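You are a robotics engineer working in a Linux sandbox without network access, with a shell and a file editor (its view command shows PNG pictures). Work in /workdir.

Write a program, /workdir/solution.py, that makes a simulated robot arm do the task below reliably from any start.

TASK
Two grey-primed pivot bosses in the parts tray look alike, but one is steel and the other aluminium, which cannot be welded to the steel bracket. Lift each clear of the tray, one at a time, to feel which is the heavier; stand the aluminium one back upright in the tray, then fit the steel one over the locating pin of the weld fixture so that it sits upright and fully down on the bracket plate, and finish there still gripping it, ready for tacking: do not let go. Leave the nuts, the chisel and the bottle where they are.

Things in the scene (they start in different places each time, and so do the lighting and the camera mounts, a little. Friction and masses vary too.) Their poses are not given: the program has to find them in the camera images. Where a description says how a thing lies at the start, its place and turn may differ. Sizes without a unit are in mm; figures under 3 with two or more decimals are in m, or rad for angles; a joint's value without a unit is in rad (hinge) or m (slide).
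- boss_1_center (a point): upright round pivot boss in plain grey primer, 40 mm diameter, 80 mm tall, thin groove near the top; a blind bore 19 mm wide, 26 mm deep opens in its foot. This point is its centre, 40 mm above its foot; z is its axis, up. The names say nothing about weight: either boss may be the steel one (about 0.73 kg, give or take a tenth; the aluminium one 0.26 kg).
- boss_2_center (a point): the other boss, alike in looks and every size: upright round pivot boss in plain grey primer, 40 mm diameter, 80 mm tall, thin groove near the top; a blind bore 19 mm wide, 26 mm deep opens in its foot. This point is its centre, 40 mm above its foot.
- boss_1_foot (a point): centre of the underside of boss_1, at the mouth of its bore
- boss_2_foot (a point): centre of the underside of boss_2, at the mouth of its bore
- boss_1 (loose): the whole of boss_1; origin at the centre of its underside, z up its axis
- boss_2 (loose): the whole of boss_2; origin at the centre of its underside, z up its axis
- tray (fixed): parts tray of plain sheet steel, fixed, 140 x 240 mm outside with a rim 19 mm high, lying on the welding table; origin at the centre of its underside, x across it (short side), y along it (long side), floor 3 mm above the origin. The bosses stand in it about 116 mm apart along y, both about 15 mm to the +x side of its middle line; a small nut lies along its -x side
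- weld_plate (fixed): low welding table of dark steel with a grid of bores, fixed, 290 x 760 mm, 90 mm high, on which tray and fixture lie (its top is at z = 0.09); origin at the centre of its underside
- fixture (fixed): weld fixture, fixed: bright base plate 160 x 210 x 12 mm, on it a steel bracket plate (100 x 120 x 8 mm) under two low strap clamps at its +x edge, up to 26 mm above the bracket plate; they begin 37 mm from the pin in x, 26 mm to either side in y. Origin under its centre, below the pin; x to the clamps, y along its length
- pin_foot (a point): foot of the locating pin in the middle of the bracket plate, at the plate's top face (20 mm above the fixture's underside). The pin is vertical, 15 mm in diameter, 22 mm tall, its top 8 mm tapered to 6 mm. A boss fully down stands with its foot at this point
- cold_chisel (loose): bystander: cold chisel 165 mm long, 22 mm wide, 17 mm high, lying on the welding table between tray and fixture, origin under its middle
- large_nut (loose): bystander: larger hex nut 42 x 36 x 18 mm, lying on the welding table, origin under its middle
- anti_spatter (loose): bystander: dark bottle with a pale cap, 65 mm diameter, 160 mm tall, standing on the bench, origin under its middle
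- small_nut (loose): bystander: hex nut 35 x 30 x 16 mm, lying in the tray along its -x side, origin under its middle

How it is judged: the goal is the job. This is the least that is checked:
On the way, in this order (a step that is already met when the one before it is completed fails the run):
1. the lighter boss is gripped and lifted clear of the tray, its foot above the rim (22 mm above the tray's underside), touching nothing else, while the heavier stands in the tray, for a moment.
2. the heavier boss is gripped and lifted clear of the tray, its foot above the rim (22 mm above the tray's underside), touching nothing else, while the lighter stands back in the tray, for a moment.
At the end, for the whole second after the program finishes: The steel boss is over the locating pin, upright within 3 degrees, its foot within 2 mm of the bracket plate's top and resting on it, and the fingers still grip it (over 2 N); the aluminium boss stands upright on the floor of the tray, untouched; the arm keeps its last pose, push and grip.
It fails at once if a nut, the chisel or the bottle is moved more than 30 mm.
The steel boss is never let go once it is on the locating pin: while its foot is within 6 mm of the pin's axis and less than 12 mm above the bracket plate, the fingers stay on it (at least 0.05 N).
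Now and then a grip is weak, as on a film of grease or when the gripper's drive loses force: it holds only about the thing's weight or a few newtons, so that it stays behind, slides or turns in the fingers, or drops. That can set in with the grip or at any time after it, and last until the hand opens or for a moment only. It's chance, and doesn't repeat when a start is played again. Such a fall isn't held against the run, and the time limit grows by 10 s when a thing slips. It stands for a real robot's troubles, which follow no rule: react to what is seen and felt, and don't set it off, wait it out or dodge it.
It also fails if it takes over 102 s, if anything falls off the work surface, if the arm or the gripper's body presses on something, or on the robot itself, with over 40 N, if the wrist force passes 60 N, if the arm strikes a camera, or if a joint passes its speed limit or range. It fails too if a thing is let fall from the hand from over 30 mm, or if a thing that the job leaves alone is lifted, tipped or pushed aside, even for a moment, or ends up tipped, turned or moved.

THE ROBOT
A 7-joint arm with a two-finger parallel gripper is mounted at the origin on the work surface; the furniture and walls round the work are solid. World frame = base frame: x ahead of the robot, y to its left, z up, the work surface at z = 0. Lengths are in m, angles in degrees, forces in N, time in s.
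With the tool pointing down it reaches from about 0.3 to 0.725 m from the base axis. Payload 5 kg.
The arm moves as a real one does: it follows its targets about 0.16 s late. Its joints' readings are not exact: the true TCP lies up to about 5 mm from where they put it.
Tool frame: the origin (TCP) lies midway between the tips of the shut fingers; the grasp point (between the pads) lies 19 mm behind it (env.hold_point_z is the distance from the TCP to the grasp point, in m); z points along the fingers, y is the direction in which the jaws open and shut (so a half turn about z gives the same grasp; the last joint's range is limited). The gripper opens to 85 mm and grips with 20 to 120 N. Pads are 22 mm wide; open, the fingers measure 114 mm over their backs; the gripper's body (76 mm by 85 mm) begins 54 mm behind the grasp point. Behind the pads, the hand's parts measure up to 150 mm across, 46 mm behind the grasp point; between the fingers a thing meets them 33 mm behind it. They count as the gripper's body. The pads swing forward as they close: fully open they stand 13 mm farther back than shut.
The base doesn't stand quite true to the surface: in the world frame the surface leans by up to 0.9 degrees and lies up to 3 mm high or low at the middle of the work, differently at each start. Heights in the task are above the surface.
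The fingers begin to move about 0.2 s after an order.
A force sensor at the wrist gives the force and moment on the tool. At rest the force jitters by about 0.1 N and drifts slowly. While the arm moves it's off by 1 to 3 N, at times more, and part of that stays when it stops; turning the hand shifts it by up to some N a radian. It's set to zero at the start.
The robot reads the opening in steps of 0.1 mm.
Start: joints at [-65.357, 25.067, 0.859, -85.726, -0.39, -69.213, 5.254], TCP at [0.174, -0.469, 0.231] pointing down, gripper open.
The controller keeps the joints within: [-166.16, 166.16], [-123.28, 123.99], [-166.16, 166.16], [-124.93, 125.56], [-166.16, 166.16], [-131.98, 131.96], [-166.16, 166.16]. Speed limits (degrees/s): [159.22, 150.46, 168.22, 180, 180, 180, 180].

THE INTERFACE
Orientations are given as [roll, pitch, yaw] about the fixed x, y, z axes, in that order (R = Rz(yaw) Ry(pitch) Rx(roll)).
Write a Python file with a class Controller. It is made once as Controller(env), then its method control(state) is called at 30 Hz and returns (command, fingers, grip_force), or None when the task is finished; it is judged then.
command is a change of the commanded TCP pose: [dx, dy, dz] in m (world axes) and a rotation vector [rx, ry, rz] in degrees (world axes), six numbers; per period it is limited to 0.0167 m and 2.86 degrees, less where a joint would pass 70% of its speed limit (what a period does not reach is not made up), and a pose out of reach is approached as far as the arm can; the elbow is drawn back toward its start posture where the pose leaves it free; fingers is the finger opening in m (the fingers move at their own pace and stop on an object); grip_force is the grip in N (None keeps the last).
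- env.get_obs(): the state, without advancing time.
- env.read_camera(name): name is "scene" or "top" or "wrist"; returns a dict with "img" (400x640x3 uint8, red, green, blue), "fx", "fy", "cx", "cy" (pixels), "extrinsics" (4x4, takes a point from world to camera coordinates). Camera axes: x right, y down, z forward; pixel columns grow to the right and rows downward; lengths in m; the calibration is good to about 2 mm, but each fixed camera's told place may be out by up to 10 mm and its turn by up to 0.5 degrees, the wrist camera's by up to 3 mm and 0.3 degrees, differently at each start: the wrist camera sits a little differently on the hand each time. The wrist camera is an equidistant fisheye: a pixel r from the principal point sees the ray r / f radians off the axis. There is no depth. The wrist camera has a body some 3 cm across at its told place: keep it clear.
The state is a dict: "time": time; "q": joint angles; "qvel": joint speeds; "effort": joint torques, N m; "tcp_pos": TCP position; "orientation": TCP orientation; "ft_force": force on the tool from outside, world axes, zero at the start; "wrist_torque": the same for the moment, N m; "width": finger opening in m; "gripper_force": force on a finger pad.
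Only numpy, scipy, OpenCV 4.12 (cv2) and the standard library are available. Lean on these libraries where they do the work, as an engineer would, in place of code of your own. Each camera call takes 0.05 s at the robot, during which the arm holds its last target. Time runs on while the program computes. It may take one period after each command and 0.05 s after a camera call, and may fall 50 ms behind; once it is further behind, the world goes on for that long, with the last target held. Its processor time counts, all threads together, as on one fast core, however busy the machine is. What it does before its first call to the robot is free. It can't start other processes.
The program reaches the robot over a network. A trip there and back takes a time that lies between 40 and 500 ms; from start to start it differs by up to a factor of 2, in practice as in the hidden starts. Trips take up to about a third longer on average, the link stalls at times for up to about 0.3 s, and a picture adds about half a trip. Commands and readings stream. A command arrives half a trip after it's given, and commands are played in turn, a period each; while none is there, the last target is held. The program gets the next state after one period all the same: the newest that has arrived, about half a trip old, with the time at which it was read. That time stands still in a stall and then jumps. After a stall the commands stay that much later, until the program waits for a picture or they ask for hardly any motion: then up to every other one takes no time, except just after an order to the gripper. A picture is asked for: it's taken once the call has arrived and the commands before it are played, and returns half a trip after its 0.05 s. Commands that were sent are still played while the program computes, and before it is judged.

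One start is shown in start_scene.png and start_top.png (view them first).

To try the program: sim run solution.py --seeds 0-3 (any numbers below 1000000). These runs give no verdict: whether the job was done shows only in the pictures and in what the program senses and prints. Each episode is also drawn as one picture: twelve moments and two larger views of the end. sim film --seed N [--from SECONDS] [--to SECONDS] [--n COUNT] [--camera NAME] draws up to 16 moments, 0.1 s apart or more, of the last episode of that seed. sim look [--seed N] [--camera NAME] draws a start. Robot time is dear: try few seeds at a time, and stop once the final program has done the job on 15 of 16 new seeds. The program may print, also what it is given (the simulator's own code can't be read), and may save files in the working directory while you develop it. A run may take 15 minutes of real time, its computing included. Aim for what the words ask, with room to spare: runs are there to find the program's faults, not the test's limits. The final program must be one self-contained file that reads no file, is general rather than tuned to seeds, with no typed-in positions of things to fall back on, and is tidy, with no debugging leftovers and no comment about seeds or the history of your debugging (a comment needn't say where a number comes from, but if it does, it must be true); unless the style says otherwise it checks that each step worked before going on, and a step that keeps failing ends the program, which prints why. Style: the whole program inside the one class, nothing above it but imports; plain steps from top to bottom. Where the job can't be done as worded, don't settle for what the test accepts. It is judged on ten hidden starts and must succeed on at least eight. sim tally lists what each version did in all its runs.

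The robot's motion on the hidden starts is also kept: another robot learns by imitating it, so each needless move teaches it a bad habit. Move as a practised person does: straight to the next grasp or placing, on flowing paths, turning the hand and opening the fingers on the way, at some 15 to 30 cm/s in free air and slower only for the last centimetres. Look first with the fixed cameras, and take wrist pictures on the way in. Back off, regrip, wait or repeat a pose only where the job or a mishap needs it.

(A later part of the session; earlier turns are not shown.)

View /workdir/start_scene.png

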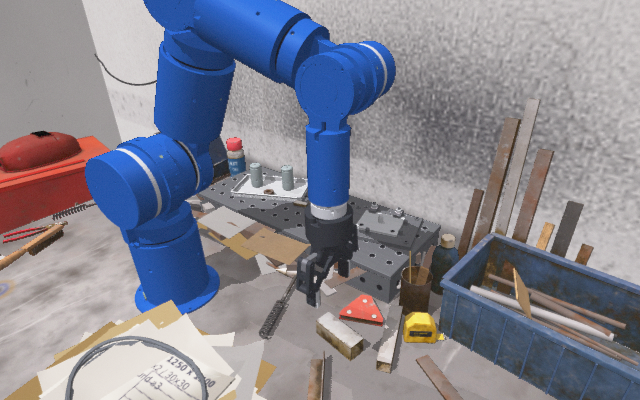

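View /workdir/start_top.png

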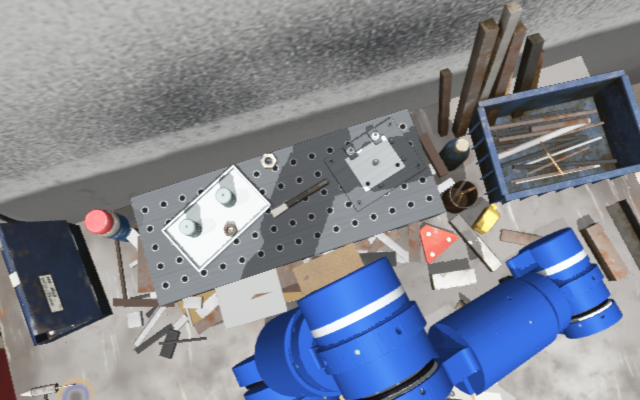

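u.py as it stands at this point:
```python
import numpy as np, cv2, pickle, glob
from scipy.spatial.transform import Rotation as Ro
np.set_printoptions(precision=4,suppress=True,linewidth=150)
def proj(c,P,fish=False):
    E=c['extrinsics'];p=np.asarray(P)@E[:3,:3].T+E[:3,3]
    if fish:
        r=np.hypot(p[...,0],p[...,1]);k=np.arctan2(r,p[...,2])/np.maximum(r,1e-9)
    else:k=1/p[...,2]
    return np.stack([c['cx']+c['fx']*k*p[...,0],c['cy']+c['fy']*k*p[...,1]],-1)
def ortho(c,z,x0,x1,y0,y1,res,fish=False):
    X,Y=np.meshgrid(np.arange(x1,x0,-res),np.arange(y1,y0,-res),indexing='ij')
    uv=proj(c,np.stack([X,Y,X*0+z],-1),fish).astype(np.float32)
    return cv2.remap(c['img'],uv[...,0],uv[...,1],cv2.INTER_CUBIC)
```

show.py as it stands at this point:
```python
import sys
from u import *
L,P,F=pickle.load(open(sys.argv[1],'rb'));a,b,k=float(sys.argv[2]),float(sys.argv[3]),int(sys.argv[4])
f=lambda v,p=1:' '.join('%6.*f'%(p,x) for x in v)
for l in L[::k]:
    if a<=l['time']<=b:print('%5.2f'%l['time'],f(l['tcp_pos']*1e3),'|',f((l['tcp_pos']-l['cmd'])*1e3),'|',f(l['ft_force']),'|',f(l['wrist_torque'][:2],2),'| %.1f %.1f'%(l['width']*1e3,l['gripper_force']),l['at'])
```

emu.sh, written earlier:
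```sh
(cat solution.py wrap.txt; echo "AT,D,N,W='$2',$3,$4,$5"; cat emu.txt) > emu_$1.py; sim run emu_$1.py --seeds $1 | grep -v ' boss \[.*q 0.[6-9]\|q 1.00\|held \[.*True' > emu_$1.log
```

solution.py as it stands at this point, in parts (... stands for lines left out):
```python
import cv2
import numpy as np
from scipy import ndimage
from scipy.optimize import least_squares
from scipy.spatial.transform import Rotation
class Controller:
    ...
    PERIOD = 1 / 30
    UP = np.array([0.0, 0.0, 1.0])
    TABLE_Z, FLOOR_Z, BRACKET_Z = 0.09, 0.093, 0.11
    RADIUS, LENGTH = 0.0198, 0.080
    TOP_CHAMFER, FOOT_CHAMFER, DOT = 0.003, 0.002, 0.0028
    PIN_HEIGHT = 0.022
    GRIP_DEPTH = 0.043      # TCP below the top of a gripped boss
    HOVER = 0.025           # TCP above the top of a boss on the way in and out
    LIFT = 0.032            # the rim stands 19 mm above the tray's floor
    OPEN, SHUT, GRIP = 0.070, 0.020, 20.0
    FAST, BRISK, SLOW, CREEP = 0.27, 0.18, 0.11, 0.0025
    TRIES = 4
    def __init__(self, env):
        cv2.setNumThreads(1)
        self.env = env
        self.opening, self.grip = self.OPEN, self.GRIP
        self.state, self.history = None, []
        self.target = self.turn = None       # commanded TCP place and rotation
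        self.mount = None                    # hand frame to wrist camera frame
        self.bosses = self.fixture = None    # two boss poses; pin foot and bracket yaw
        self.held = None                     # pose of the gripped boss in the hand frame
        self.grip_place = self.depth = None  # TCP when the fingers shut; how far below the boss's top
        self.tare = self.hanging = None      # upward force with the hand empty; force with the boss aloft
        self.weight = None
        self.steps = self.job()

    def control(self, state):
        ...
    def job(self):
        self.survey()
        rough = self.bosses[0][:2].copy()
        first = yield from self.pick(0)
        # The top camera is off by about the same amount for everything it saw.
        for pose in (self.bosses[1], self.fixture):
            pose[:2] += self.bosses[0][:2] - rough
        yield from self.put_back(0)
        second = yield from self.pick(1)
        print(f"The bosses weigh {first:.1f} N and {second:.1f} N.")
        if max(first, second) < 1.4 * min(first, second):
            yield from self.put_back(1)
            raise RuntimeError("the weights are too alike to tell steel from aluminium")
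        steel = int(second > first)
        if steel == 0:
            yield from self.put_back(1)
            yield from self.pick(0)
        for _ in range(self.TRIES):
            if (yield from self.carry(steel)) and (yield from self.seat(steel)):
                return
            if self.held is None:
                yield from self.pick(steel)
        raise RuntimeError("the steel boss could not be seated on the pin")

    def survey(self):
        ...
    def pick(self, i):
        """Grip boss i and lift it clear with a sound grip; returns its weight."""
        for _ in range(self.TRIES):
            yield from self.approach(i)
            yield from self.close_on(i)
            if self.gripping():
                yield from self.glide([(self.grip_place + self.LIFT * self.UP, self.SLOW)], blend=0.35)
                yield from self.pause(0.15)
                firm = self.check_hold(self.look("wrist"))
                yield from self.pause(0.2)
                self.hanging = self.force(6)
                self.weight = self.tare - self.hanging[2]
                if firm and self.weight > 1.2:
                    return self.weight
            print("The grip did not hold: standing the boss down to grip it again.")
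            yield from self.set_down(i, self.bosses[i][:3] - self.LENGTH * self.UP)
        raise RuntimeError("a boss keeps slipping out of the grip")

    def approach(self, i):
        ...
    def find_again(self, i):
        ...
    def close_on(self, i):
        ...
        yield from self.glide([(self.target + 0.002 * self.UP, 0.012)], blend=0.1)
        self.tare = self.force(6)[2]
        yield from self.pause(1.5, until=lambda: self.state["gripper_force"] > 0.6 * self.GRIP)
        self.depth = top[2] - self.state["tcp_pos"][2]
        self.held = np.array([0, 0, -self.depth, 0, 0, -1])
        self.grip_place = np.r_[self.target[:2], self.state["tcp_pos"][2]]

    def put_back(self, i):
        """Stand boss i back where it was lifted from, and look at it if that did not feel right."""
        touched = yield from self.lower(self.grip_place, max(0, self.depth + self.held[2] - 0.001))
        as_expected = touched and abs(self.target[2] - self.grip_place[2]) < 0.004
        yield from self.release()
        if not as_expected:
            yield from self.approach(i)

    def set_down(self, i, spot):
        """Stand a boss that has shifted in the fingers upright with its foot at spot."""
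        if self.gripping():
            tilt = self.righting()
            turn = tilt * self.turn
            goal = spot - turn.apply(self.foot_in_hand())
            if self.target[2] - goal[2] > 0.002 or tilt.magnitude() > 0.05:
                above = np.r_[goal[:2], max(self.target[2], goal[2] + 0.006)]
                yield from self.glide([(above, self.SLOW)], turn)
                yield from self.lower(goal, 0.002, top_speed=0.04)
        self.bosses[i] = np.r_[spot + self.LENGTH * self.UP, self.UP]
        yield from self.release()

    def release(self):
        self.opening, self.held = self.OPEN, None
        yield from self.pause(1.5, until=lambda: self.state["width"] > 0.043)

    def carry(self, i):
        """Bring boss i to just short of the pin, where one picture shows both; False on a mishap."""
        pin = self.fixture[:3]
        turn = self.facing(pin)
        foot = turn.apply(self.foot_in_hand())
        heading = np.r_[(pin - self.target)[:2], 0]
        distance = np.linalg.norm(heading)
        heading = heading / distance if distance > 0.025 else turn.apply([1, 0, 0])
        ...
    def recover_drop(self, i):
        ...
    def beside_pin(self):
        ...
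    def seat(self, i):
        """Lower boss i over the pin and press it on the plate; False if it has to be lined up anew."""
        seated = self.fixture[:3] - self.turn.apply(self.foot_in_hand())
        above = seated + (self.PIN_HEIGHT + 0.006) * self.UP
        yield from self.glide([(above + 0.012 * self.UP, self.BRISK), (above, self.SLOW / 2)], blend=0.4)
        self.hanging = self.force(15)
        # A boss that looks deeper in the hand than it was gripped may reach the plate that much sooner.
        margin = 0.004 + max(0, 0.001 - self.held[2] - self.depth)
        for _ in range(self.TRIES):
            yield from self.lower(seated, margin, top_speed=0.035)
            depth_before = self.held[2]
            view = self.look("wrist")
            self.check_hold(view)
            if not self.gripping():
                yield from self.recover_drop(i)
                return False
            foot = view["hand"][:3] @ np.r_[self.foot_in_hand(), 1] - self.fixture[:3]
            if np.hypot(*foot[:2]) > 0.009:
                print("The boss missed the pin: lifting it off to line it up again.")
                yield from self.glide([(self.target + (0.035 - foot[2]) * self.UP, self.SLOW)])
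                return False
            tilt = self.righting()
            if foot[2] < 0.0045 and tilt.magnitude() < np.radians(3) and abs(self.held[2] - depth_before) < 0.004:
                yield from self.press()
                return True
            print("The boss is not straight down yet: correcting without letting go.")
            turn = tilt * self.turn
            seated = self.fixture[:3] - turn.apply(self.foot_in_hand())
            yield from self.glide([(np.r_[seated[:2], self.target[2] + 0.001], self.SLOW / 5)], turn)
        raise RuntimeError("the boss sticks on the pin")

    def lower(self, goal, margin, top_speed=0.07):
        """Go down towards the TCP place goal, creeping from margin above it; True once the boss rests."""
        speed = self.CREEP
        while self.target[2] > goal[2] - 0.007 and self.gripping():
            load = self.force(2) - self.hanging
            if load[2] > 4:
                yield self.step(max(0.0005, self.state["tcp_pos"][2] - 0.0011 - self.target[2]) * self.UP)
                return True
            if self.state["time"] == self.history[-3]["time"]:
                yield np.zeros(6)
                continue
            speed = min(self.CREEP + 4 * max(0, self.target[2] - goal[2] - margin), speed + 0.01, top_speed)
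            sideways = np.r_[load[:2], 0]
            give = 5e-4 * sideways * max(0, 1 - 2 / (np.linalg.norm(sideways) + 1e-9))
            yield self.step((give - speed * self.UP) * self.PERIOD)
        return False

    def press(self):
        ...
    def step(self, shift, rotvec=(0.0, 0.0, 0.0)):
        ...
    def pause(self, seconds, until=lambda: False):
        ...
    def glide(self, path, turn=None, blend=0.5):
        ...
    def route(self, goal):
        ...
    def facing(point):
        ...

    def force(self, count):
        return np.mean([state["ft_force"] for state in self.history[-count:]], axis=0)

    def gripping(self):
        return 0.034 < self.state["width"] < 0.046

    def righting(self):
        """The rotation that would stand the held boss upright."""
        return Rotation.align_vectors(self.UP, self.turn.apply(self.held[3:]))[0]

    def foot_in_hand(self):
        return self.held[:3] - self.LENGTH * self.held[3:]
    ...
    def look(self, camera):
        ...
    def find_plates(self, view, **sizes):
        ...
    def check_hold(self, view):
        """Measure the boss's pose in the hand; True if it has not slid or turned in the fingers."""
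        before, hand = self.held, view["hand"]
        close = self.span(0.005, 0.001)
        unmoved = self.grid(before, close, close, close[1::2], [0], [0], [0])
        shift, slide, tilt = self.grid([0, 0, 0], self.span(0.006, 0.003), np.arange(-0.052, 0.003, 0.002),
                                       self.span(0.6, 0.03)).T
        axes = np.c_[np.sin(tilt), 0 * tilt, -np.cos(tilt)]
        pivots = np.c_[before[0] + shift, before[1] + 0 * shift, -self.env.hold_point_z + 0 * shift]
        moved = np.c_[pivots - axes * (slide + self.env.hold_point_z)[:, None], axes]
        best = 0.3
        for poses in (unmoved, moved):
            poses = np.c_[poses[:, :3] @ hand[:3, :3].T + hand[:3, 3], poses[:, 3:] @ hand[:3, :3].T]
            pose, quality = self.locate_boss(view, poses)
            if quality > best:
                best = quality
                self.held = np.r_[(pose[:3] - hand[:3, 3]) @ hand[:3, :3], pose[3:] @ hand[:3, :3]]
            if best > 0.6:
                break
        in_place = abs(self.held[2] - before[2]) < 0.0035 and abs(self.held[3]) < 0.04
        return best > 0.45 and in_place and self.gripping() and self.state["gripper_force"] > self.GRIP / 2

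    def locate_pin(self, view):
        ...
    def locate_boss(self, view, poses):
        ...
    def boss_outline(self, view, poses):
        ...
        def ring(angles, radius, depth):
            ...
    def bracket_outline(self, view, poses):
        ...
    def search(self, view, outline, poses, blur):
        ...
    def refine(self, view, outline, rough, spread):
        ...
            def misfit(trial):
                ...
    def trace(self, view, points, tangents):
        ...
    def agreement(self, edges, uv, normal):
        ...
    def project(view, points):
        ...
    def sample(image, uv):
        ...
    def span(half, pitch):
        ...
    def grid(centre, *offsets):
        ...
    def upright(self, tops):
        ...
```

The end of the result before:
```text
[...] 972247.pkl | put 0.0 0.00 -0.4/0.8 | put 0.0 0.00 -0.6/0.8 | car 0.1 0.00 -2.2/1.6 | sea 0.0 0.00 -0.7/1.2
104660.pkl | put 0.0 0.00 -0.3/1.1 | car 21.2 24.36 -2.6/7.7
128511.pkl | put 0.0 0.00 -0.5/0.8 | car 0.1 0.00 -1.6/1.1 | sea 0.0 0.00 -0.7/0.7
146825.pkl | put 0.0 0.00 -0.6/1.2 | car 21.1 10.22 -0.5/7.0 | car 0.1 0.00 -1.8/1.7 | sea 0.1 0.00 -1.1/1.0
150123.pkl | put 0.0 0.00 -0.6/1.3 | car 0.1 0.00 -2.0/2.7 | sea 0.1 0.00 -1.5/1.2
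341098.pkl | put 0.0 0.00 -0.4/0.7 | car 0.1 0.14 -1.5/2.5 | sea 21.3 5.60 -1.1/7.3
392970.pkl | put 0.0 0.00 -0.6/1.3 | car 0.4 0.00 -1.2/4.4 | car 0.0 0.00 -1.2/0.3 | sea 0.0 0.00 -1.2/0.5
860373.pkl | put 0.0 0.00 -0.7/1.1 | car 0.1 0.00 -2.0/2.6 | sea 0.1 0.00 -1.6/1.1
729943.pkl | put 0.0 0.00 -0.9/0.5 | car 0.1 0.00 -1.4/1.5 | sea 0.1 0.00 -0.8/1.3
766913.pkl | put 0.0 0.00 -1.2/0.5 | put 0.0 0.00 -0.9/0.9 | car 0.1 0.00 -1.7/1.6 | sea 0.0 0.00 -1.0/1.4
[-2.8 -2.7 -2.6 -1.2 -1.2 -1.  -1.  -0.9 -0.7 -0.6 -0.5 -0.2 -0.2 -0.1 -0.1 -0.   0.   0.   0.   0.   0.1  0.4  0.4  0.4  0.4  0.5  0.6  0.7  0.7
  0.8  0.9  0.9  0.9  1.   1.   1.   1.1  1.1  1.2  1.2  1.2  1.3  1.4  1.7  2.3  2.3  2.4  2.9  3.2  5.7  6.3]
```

```bash
cd /workdir; python3 -c "
import cv2,numpy as np
R=[]
for f in ('part_1_500','part_2_506'):
  P=cv2.imread('pics/%s.png'%f)
  T=[cv2.resize(P[225*(i//4)+95:225*(i//4)+170,300*(i%4)+140:300*(i%4)+190],None,fx=4,fy=4,interpolation=cv2.INTER_CUBIC) for i in range(16)]
  B=np.vstack([np.hstack(T[:8]),np.hstack(T[8:])])
  for y in (190,490):B[y,::4]=(0,0,255)
  R.append(B)
cv2.imwrite('m.png',cv2.convertScaleAbs(np.vstack(R),alpha=1.6))"
```

View /workdir/m.png

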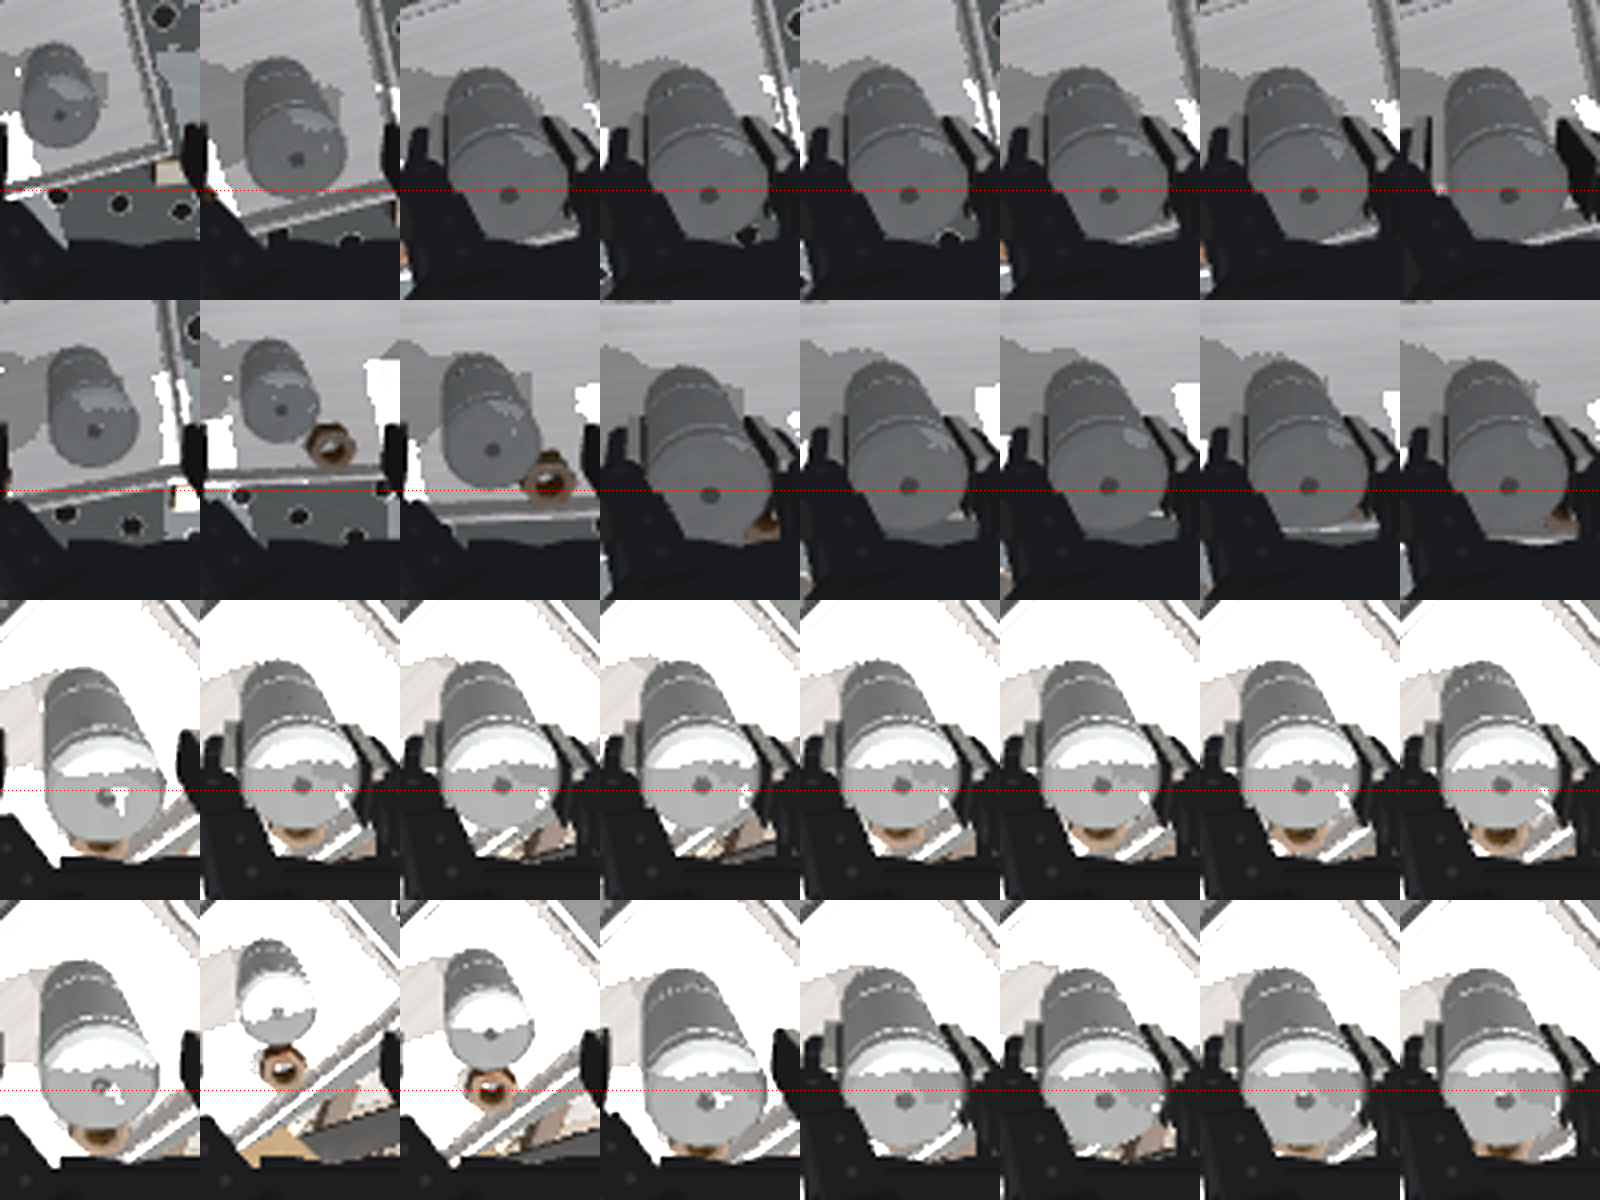

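```bash
cd /workdir; python3 - <<'E'
s=open('solution.py').read()
def R(a,b):
    global s
    assert s.count(a)==1,a
    s=s.replace(a,b)
a=s.index("    def put_back");b=s.index("    def release")
s=s[:a]+'''    def put_back(self, i):
        """Stand boss i back where it was lifted from, and look at it if that did not feel right."""
        touched = yield from self.lower(self.grip_place, max(0, self.depth + self.held[2] - 0.001))
        if touched and abs(self.target[2] - self.grip_place[2]) < 0.004:
            yield from self.release()
            return
        print("The boss slipped on the way down: standing it with care.")
        self.check_hold(self.look("wrist"))
        yield from self.set_down(i, self.bosses[i][:3] - self.LENGTH * self.UP)
        yield from self.approach(i)

    def set_down(self, i, spot):
        """Stand a boss that has shifted in the fingers upright with its foot at spot."""
        for _ in range(self.TRIES):
            tilt = self.righting()
            turn = tilt * self.turn
            goal = spot - turn.apply(self.foot_in_hand())
            if not self.gripping() or (self.target[2] - goal[2] < 0.002 and tilt.magnitude() < 0.05):
                break
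            above = np.r_[goal[:2], max(self.target[2], goal[2] + 0.006)]
            yield from self.glide([(above, self.SLOW)], turn)
            if (yield from self.lower(goal, 0.002, top_speed=0.04)):
                break
            self.check_hold(self.look("wrist"))
        self.bosses[i] = np.r_[spot + self.LENGTH * self.UP, self.UP]
        yield from self.release()

'''+s[b:]
R("""        for _ in range(self.TRIES):
            yield from self.lower(seated, margin, top_speed=0.035)
""","""        for _ in range(2 * self.TRIES):
            touched = yield from self.lower(seated, margin, top_speed=0.035)
""")
R("""            if foot[2] < 0.0045 and tilt.magnitude() < np.radians(3) and abs(self.held[2] - depth_before) < 0.004:
""","""            down = touched and foot[2] < 0.0045 and abs(self.held[2] - depth_before) < 0.004
            if down and tilt.magnitude() < np.radians(3):
""")
R('''        """Go down towards the TCP place goal, creeping from margin above it; True once the boss rests."""''',
'''        """Go down towards the TCP place goal, creeping from margin above it.

        True once the boss rests; False if it finds no support or may have slipped since it was last seen.
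        """''')
R("""            if load[2] > 4:
                yield self.step(max(0.0005, self.state["tcp_pos"][2] - 0.0011 - self.target[2]) * self.UP)
                return True
            if self.state["time"] == self.history[-3]["time"]:
""","""            if load[2] > 4 or self.grip_wavered():
                lead = self.state["tcp_pos"][2] - self.target[2]
                yield self.step(np.clip(lead - 0.0011, 0.0005, 0.012) * self.UP)
                return load[2] > 4
            if self.state["time"] == self.history[-3]["time"]:  # the link has stalled
""")
R('''    def righting''','''    def grip_wavered(self):
        """A sound grip on a hanging boss reads very steadily; a slip shows in pad force or opening."""
        aloft = [(state["gripper_force"], state["width"]) for state in self.history[self.last_seen:]
                 if state["ft_force"][2] - self.hanging[2] < 2]
        return bool(aloft) and np.any(np.ptp(aloft, axis=0) > [0.8, 0.0002])

    def righting''')
R("""        before, hand = self.held, view["hand"]
""","""        before, hand = self.held, view["hand"]
        self.last_seen = len(self.history) - 1
""")
R("        self.weight = None\n","        self.weight = None\n        self.last_seen = 0                   # place in history of the last look at the held boss\n")
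open('solution.py','w').write(s)
E
python3 - <<'E'
from u import *
import itertools
M=[]
for f in sorted(glob.glob('d/run_*'))[4:]:
    L,P,F=pickle.load(open(f,'rb'));T=np.array([l['time'] for l in L]);i=0
    for k,g in itertools.groupby(L,key=lambda l:'lower' in l['at']):
        n=len(list(g))
        if k:
            t=max(p['t'] for p in P if p['t']<=T[i]);j=np.where(T<=t)[0][-1];h=np.mean([l['ft_force'][2] for l in L[i-6:i]])
            a=np.array([(l['gripper_force'],l['width']*1e3) for l in L[j:i+n] if l['ft_force'][2]-h<2]);M.append((*np.ptp(a,axis=0).round(2).tolist(),f[-10:],L[i]['at'][:9]))
        i+=n
print(len(M));print(*sorted(M)[-14:],sep='\n');print([m for m in M if m[1]>.2])
E
bash emu.sh 501 seat 14 2 0.0404 & bash emu.sh 503 put_back 3 2 0.0404 & bash emu.sh 504 seat 24 3 0.0404 & wait; cat emu_50{1,3,4}.log
```

```text
79
(0.17, 0.0, '193835.pkl', 'seat/lowe')
(0.17, 0.0, '207589.pkl', 'seat/lowe')
(0.17, 0.0, '488244.pkl', 'pick/set_')
(0.17, 0.0, '870371.pkl', 'seat/lowe')
(0.18, 0.0, '274362.pkl', 'pick/set_')
(0.19, 0.0, '392970.pkl', 'put_back/')
(0.19, 0.0, '861895.pkl', 'seat/lowe')
(0.2, 0.0, '104660.pkl', 'put_back/')
(0.23, 0.0, '947344.pkl', 'seat/lowe')
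(0.4, 0.0, '341098.pkl', 'seat/lowe')
(0.4, 0.0, '976208.pkl', 'seat/lowe')
(0.77, 0.0, '949367.pkl', 'seat/lowe')
(7.56, 0.84, '895784.pkl', 'seat/lowe')
(20.45, 4.06, '150123.pkl', 'pick/set_')
[(7.56, 0.84, '895784.pkl', 'seat/lowe'), (20.45, 4.06, '150123.pkl', 'pick/set_')]
seed 501: ran (23.23 s, 0.54 s of it while the program computed)
  peaks (forces smoothed over 0.04 s; joint_speed as a share of its limit): {'wrist_N': 16.99, 'joint_speed': 0.19}
  printed:
      8.9 lower True [-1.5675 -1.2061 -0.4131] lat 2.3
    The bosses weigh 2.3 N and 6.7 N.
      16.1 brac [ 0.5367 -0.1233  0.1124  0.7239] q 0.68 dot 12
      17.5 lower False [-2.6856 -0.8561 31.8935] lat 2.4
      17.5 boss [ 0.5402 -0.1235  0.2162 -0.0256 -0.0039  0.9998] q 0.42 dot 1
         held [ 0.0038  0.0004 -0.0155  0.06    0.0024 -0.9982] False
    The boss is not straight down yet: correcting without letting go.
      19.9 lower True [ 0.2334 -0.4398  2.2459] lat 3.2
         held [ 0.0039  0.0004 -0.0155  0.0611  0.0041 -0.9981] False
    Done: the steel boss is seated on the pin and held.
    d/run_1799219073815.pkl
seed 501 drawn, picture: /workdir/pics/film_55_501.png
1 run
seed 503: stopped at 8.12 s: the force at the wrist passed 60 N (8.12 s, 0.34 s of it while the program computed)
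  peaks (forces smoothed over 0.04 s; joint_speed as a share of its limit): {'wrist_N': 60.14, 'joint_speed': 0.2}
  printed:
      7.9 lower False [ 2.3974  0.9794 21.9087] lat 6.4
    The boss slipped on the way down: standing it with care.
seed 503 drawn, picture: /workdir/pics/film_57_503.png
1 run
seed 504: ran (25.4 s, 0.41 s of it while the program computed)
  peaks (forces smoothed over 0.04 s; joint_speed as a share of its limit): {'wrist_N': 23.24, 'joint_speed': 0.23}
  printed:
      8.5 lower True [-0.3818 -0.3474 -0.56  ] lat 1.5
    The bosses weigh 2.3 N and 7.4 N.
      15.3 brac [0.3417 0.246  0.1147 0.4196] q 0.74 dot 8
      16.9 lower False [ 2.2587 -1.3714 29.4202] lat 1.8
         held [ 0.0004 -0.0016 -0.0427 -0.0054  0.011  -0.9999] False
    The boss is not straight down yet: correcting without letting go.
      17.9 lower False [ 0.3762 -0.3959 30.6803] lat 0.5
    The boss is not straight down yet: correcting without letting go.
      22.8 lower True [ 0.0456 -0.4475  0.0556] lat 3.9
    Done: the steel boss is seated on the pin and held.
    d/run_1799219087900.pkl
seed 504 drawn, picture: /workdir/pics/film_56_504.png
1 run
```

```bash
cd /workdir; python3 show.py d/run_1799215895784.pkl 15.3 17.3 2 | cut -c60-; sim run solution.py --seeds 600-607 | tee f1.log | grep -v 'drawn\|printed'
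```

```bash
cd /workdir; sim run solution.py --seeds 608-615 | tee f2.log | grep -v 'drawn\|printed'
```

```text
  -0.9   -7.0 |  -0.03   0.02 | 39.6 21.2 seat/glide
  -1.1   -7.3 |  -0.05   0.03 | 39.6 21.2 seat/glide
  -2.1   -9.6 |  -0.15   0.34 | 38.8 28.4 seat/glide
  -1.3   -7.6 |  -0.08   0.11 | 38.8 28.5 seat/glide
  -0.7   -6.9 |   0.03  -0.04 | 38.8 28.5 seat/glide
  -1.3   -7.1 |  -0.04  -0.01 | 38.8 28.5 seat/glide
  -3.1   -7.1 |  -0.28   0.10 | 38.8 28.5 seat/glide
  -2.1   -7.1 |  -0.19   0.08 | 38.8 28.5 seat/glide
  -3.1   -6.5 |  -0.20   0.04 | 38.8 28.5 seat/glide
  -0.9   -6.4 |  -0.05  -0.03 | 38.8 28.5 seat/glide
   0.4   -8.1 |   0.11   0.04 | 38.8 28.5 seat/glide
   0.0   -6.4 |   0.08  -0.02 | 38.8 28.5 seat/glide
  -0.3   -7.2 |   0.09  -0.01 | 38.8 28.5 seat/glide
  -0.6   -7.3 |   0.01   0.09 | 38.8 28.5 seat/lower/lower
  -0.5   -7.3 |   0.02   0.06 | 38.8 28.5 seat/lower/lower
  -0.7   -7.5 |   0.04   0.04 | 38.8 28.5 seat/lower/lower
  -0.3   -6.9 |   0.04   0.02 | 38.8 28.5 seat/lower/lower
  -0.8   -6.6 |  -0.04   0.03 | 38.8 28.5 seat/lower/lower
  -1.1   -6.6 |  -0.06   0.04 | 38.8 28.5 seat/lower/lower
  -1.8   -6.5 |  -0.10  -0.02 | 38.8 28.5 seat/lower/lower
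  -1.0   -6.8 |  -0.02   0.05 | 38.8 28.5 seat/lower/lower
  -0.8   -6.2 |   0.01  -0.00 | 38.8 28.5 seat/lower/lower
seed 600: ran (31.47 s, 0.47 s of it while the program computed)
  peaks (forces smoothed over 0.04 s; joint_speed as a share of its limit): {'wrist_N': 32.34, 'joint_speed': 0.19}
    The bosses weigh 6.6 N and 2.6 N.
    Done: the steel boss is seated on the pin and held.
seed 601: ran (30.27 s, 0.42 s of it while the program computed)
  peaks (forces smoothed over 0.04 s; joint_speed as a share of its limit): {'wrist_N': 27.7, 'joint_speed': 0.19}
    The bosses weigh 7.3 N and 2.2 N.
    Done: the steel boss is seated on the pin and held.
seed 602: ran (40.12 s, 0.4 s of it while the program computed)
  peaks (forces smoothed over 0.04 s; joint_speed as a share of its limit): {'wrist_N': 28.59, 'joint_speed': 0.19}
    The grip did not hold: standing the boss down to grip it again.
    The bosses weigh 7.1 N and 2.2 N.
    Done: the steel boss is seated on the pin and held.
seed 603: ran (24.1 s, 0.36 s of it while the program computed)
  peaks (forces smoothed over 0.04 s; joint_speed as a share of its limit): {'wrist_N': 25.22, 'joint_speed': 0.21}
    The bosses weigh 2.7 N and 6.9 N.
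    Done: the steel boss is seated on the pin and held.
seed 604: ran (37.88 s, 0.56 s of it while the program computed)
  peaks (forces smoothed over 0.04 s; joint_speed as a share of its limit): {'wrist_N': 38.14, 'joint_speed': 0.19}
    The grip did not hold: standing the boss down to grip it again.
    The bosses weigh 6.9 N and 2.6 N.
    Done: the steel boss is seated on the pin and held.
seed 605: ran (31.6 s, 0.38 s of it while the program computed)
  peaks (forces smoothed over 0.04 s; joint_speed as a share of its limit): {'wrist_N': 24.04, 'joint_speed': 0.25}
    The bosses weigh 7.2 N and 2.4 N.
    Done: the steel boss is seated on the pin and held.
seed 606: ran (40.86 s, 0.51 s of it while the program computed)
  peaks (forces smoothed over 0.04 s; joint_speed as a share of its limit): {'wrist_N': 21.97, 'joint_speed': 0.23}
    The bosses weigh 7.4 N and 2.6 N.
    The boss has shifted in the fingers: standing it beside the pin to grip it again.
    Done: the steel boss is seated on the pin and held.
seed 607: ran (35.98 s, 0.55 s of it while the program computed)
  peaks (forces smoothed over 0.04 s; joint_speed as a share of its limit): {'wrist_N': 32.54, 'joint_speed': 0.21}
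    The bosses weigh 2.3 N and 6.9 N.
    The boss has shifted in the fingers: standing it beside the pin to grip it again.
    Done: the steel boss is seated on the pin and held.
8 run
```

```text
seed 608: ran (31.87 s, 0.36 s of it while the program computed)
  peaks (forces smoothed over 0.04 s; joint_speed as a share of its limit): {'wrist_N': 16.89, 'joint_speed': 0.24}
    The boss slipped on the way down: standing it with care.
    The bosses weigh 6.7 N and 2.4 N.
    Done: the steel boss is seated on the pin and held.
seed 609: ran (24.52 s, 0.4 s of it while the program computed)
  peaks (forces smoothed over 0.04 s; joint_speed as a share of its limit): {'wrist_N': 24.13, 'joint_speed': 0.21}
    The bosses weigh 2.8 N and 6.7 N.
    Done: the steel boss is seated on the pin and held.
seed 610: ran (23.38 s, 0.44 s of it while the program computed)
  peaks (forces smoothed over 0.04 s; joint_speed as a share of its limit): {'wrist_N': 28.9, 'joint_speed': 0.26}
    The bosses weigh 2.4 N and 6.4 N.
    Done: the steel boss is seated on the pin and held.
seed 611: ran (29.89 s, 0.45 s of it while the program computed)
  peaks (forces smoothed over 0.04 s; joint_speed as a share of its limit): {'wrist_N': 30.69, 'joint_speed': 0.22}
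    The bosses weigh 7.4 N and 2.4 N.
    Done: the steel boss is seated on the pin and held.
seed 612: ran (30.52 s, 0.56 s of it while the program computed)
  peaks (forces smoothed over 0.04 s; joint_speed as a share of its limit): {'wrist_N': 21.02, 'joint_speed': 0.21}
    The bosses weigh 6.6 N and 2.5 N.
    Done: the steel boss is seated on the pin and held.
seed 613: ran (29.6 s, 0.36 s of it while the program computed)
  peaks (forces smoothed over 0.04 s; joint_speed as a share of its limit): {'wrist_N': 26.81, 'joint_speed': 0.19}
    The bosses weigh 7.1 N and 2.6 N.
    Done: the steel boss is seated on the pin and held.
seed 614: ran (30.69 s, 0.33 s of it while the program computed)
  peaks (forces smoothed over 0.04 s; joint_speed as a share of its limit): {'wrist_N': 31.39, 'joint_speed': 0.19}
    The bosses weigh 6.7 N and 2.3 N.
    Done: the steel boss is seated on the pin and held.
seed 615: ran (22.44 s, 0.46 s of it while the program computed)
  peaks (forces smoothed over 0.04 s; joint_speed as a share of its limit): {'wrist_N': 21.94, 'joint_speed': 0.2}
    The bosses weigh 2.8 N and 6.4 N.
    Done: the steel boss is seated on the pin and held.
8 run
```

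```bash
cd /workdir; python3 -c "
import cv2,numpy as np,re
F=re.findall(r'/workdir\S+png',open('f1.log').read()+open('f2.log').read())
T=[cv2.resize(cv2.imread(f)[675:,:600],(480,360),interpolation=cv2.INTER_AREA) for f in F]
cv2.imwrite('m.png',cv2.convertScaleAbs(np.vstack([np.hstack(T[i:i+4]) for i in range(0,16,4)]),alpha=1.3))"
rm -f pics/part_*; sim film --seed 602 --from 5.5 --to 24 --n 16 --camera wrist; sim film --seed 604 --from 5.5 --to 24 --n 16 --camera wrist; sim film --seed 606 --from 20 --to 27.5 --n 16 --camera wrist; sim film --seed 607 --from 13 --to 20.5 --n 16 --camera wrist; sim film --seed 608 --from 6 --to 10.5 --n 16 --camera wrist
python3 -c "
import cv2,numpy as np,glob
R=[]
for s in (602,604,606,607,608):
  P=cv2.imread(glob.glob('pics/part_*_%d.png'%s)[0])
  B=np.hstack([cv2.resize(P[225*(i//4)+95:225*(i//4)+170,300*(i%4)+148:300*(i%4)+186],None,fx=3,fy=3,interpolation=cv2.INTER_CUBIC) for i in range(16)])
  B[142,::4]=(0,0,255);R.append(B)
cv2.imwrite('m2.png',cv2.convertScaleAbs(np.vstack(R),alpha=1.6))"; sim tally | tail -30; sed -n '/def check_hold/,/def locate_pin/p' solution.py; awk 'length>120' solution.py; wc -l solution.py
```

View /workdir/m.png

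View /workdir/m2.png

```text
picture: /workdir/pics/part_0_602.png
picture: /workdir/pics/part_1_604.png
picture: /workdir/pics/part_2_606.png
picture: /workdir/pics/part_3_607.png
picture: /workdir/pics/part_4_608.png
versions 1-12: 30 runs
version 13, emu_16.py: 1 runs, on seeds 16; peak wrist force 46 N, highest fall 10 mm, largest shift of a thing to be left alone 367 mm
version 14, emu_7.py: 1 runs, on seeds 7; peak wrist force 23 N, highest fall 15 mm, largest shift of a thing to be left alone 479 mm
version 15, emu_11.py: 1 runs, on seeds 11; peak wrist force 17 N, highest fall 0 mm, largest shift of a thing to be left alone 464 mm
version 16, emu_16.py: 1 runs, on seeds 16; peak wrist force 46 N, highest fall 12 mm, largest shift of a thing to be left alone 367 mm
version 17, dev2.py: 1 runs, on seeds 12; peak wrist force 20 N, highest fall 0 mm, largest shift of a thing to be left alone 400 mm
version 18, dev2.py: 1 runs, on seeds 7; peak wrist force 23 N, highest fall 0 mm, largest shift of a thing to be left alone 480 mm
version 19, solution.py: 16 runs, on seeds 500-515; peak wrist force 60 N, highest fall 1 mm, largest shift of a thing to be left alone 509 mm
version 20, dev2.py: 2 runs, on seeds 501,510; peak wrist force 41 N, highest fall 0 mm, largest shift of a thing to be left alone 452 mm
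version 21, emu_503.py: 1 runs, on seeds 503; peak wrist force 60 N, highest fall 15 mm, largest shift of a thing to be left alone 2 mm
version 22, emu_501.py: 1 runs, on seeds 501; peak wrist force 17 N, highest fall 16 mm, largest shift of a thing to be left alone 452 mm
version 23, emu_504.py: 1 runs, on seeds 504; peak wrist force 23 N, highest fall 0 mm, largest shift of a thing to be left alone 355 mm
version 24, solution.py as it stands: 16 runs, on seeds 600-615; peak wrist force 38 N, highest fall 1 mm, largest shift of a thing to be left alone 515 mm
    def check_hold(self, view):
        """Measure the boss's pose in the hand; True if it has not slid or turned in the fingers."""
        before, hand = self.held, view["hand"]
        self.last_seen = len(self.history) - 1
        close = self.span(0.005, 0.001)
        unmoved = self.grid(before, close, close, close[1::2], [0], [0], [0])
        shift, slide, tilt = self.grid([0, 0, 0], self.span(0.006, 0.003), np.arange(-0.052, 0.003, 0.002),
                                       self.span(0.6, 0.03)).T
        axes = np.c_[np.sin(tilt), 0 * tilt, -np.cos(tilt)]
        pivots = np.c_[before[0] + shift, before[1] + 0 * shift, -self.env.hold_point_z + 0 * shift]
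        moved = np.c_[pivots - axes * (slide + self.env.hold_point_z)[:, None], axes]
        best = 0.3
        for poses in (unmoved, moved):
            poses = np.c_[poses[:, :3] @ hand[:3, :3].T + hand[:3, 3], poses[:, 3:] @ hand[:3, :3].T]
            pose, quality = self.locate_boss(view, poses)
            if quality > best:
                best = quality
                self.held = np.r_[(pose[:3] - hand[:3, 3]) @ hand[:3, :3], pose[3:] @ hand[:3, :3]]
            if best > 0.6:
                break
        in_place = abs(self.held[2] - before[2]) < 0.0035 and abs(self.held[3]) < 0.04
        return best > 0.45 and in_place and self.gripping() and self.state["gripper_force"] > self.GRIP / 2

    def locate_pin(self, view):
548 solution.py
```

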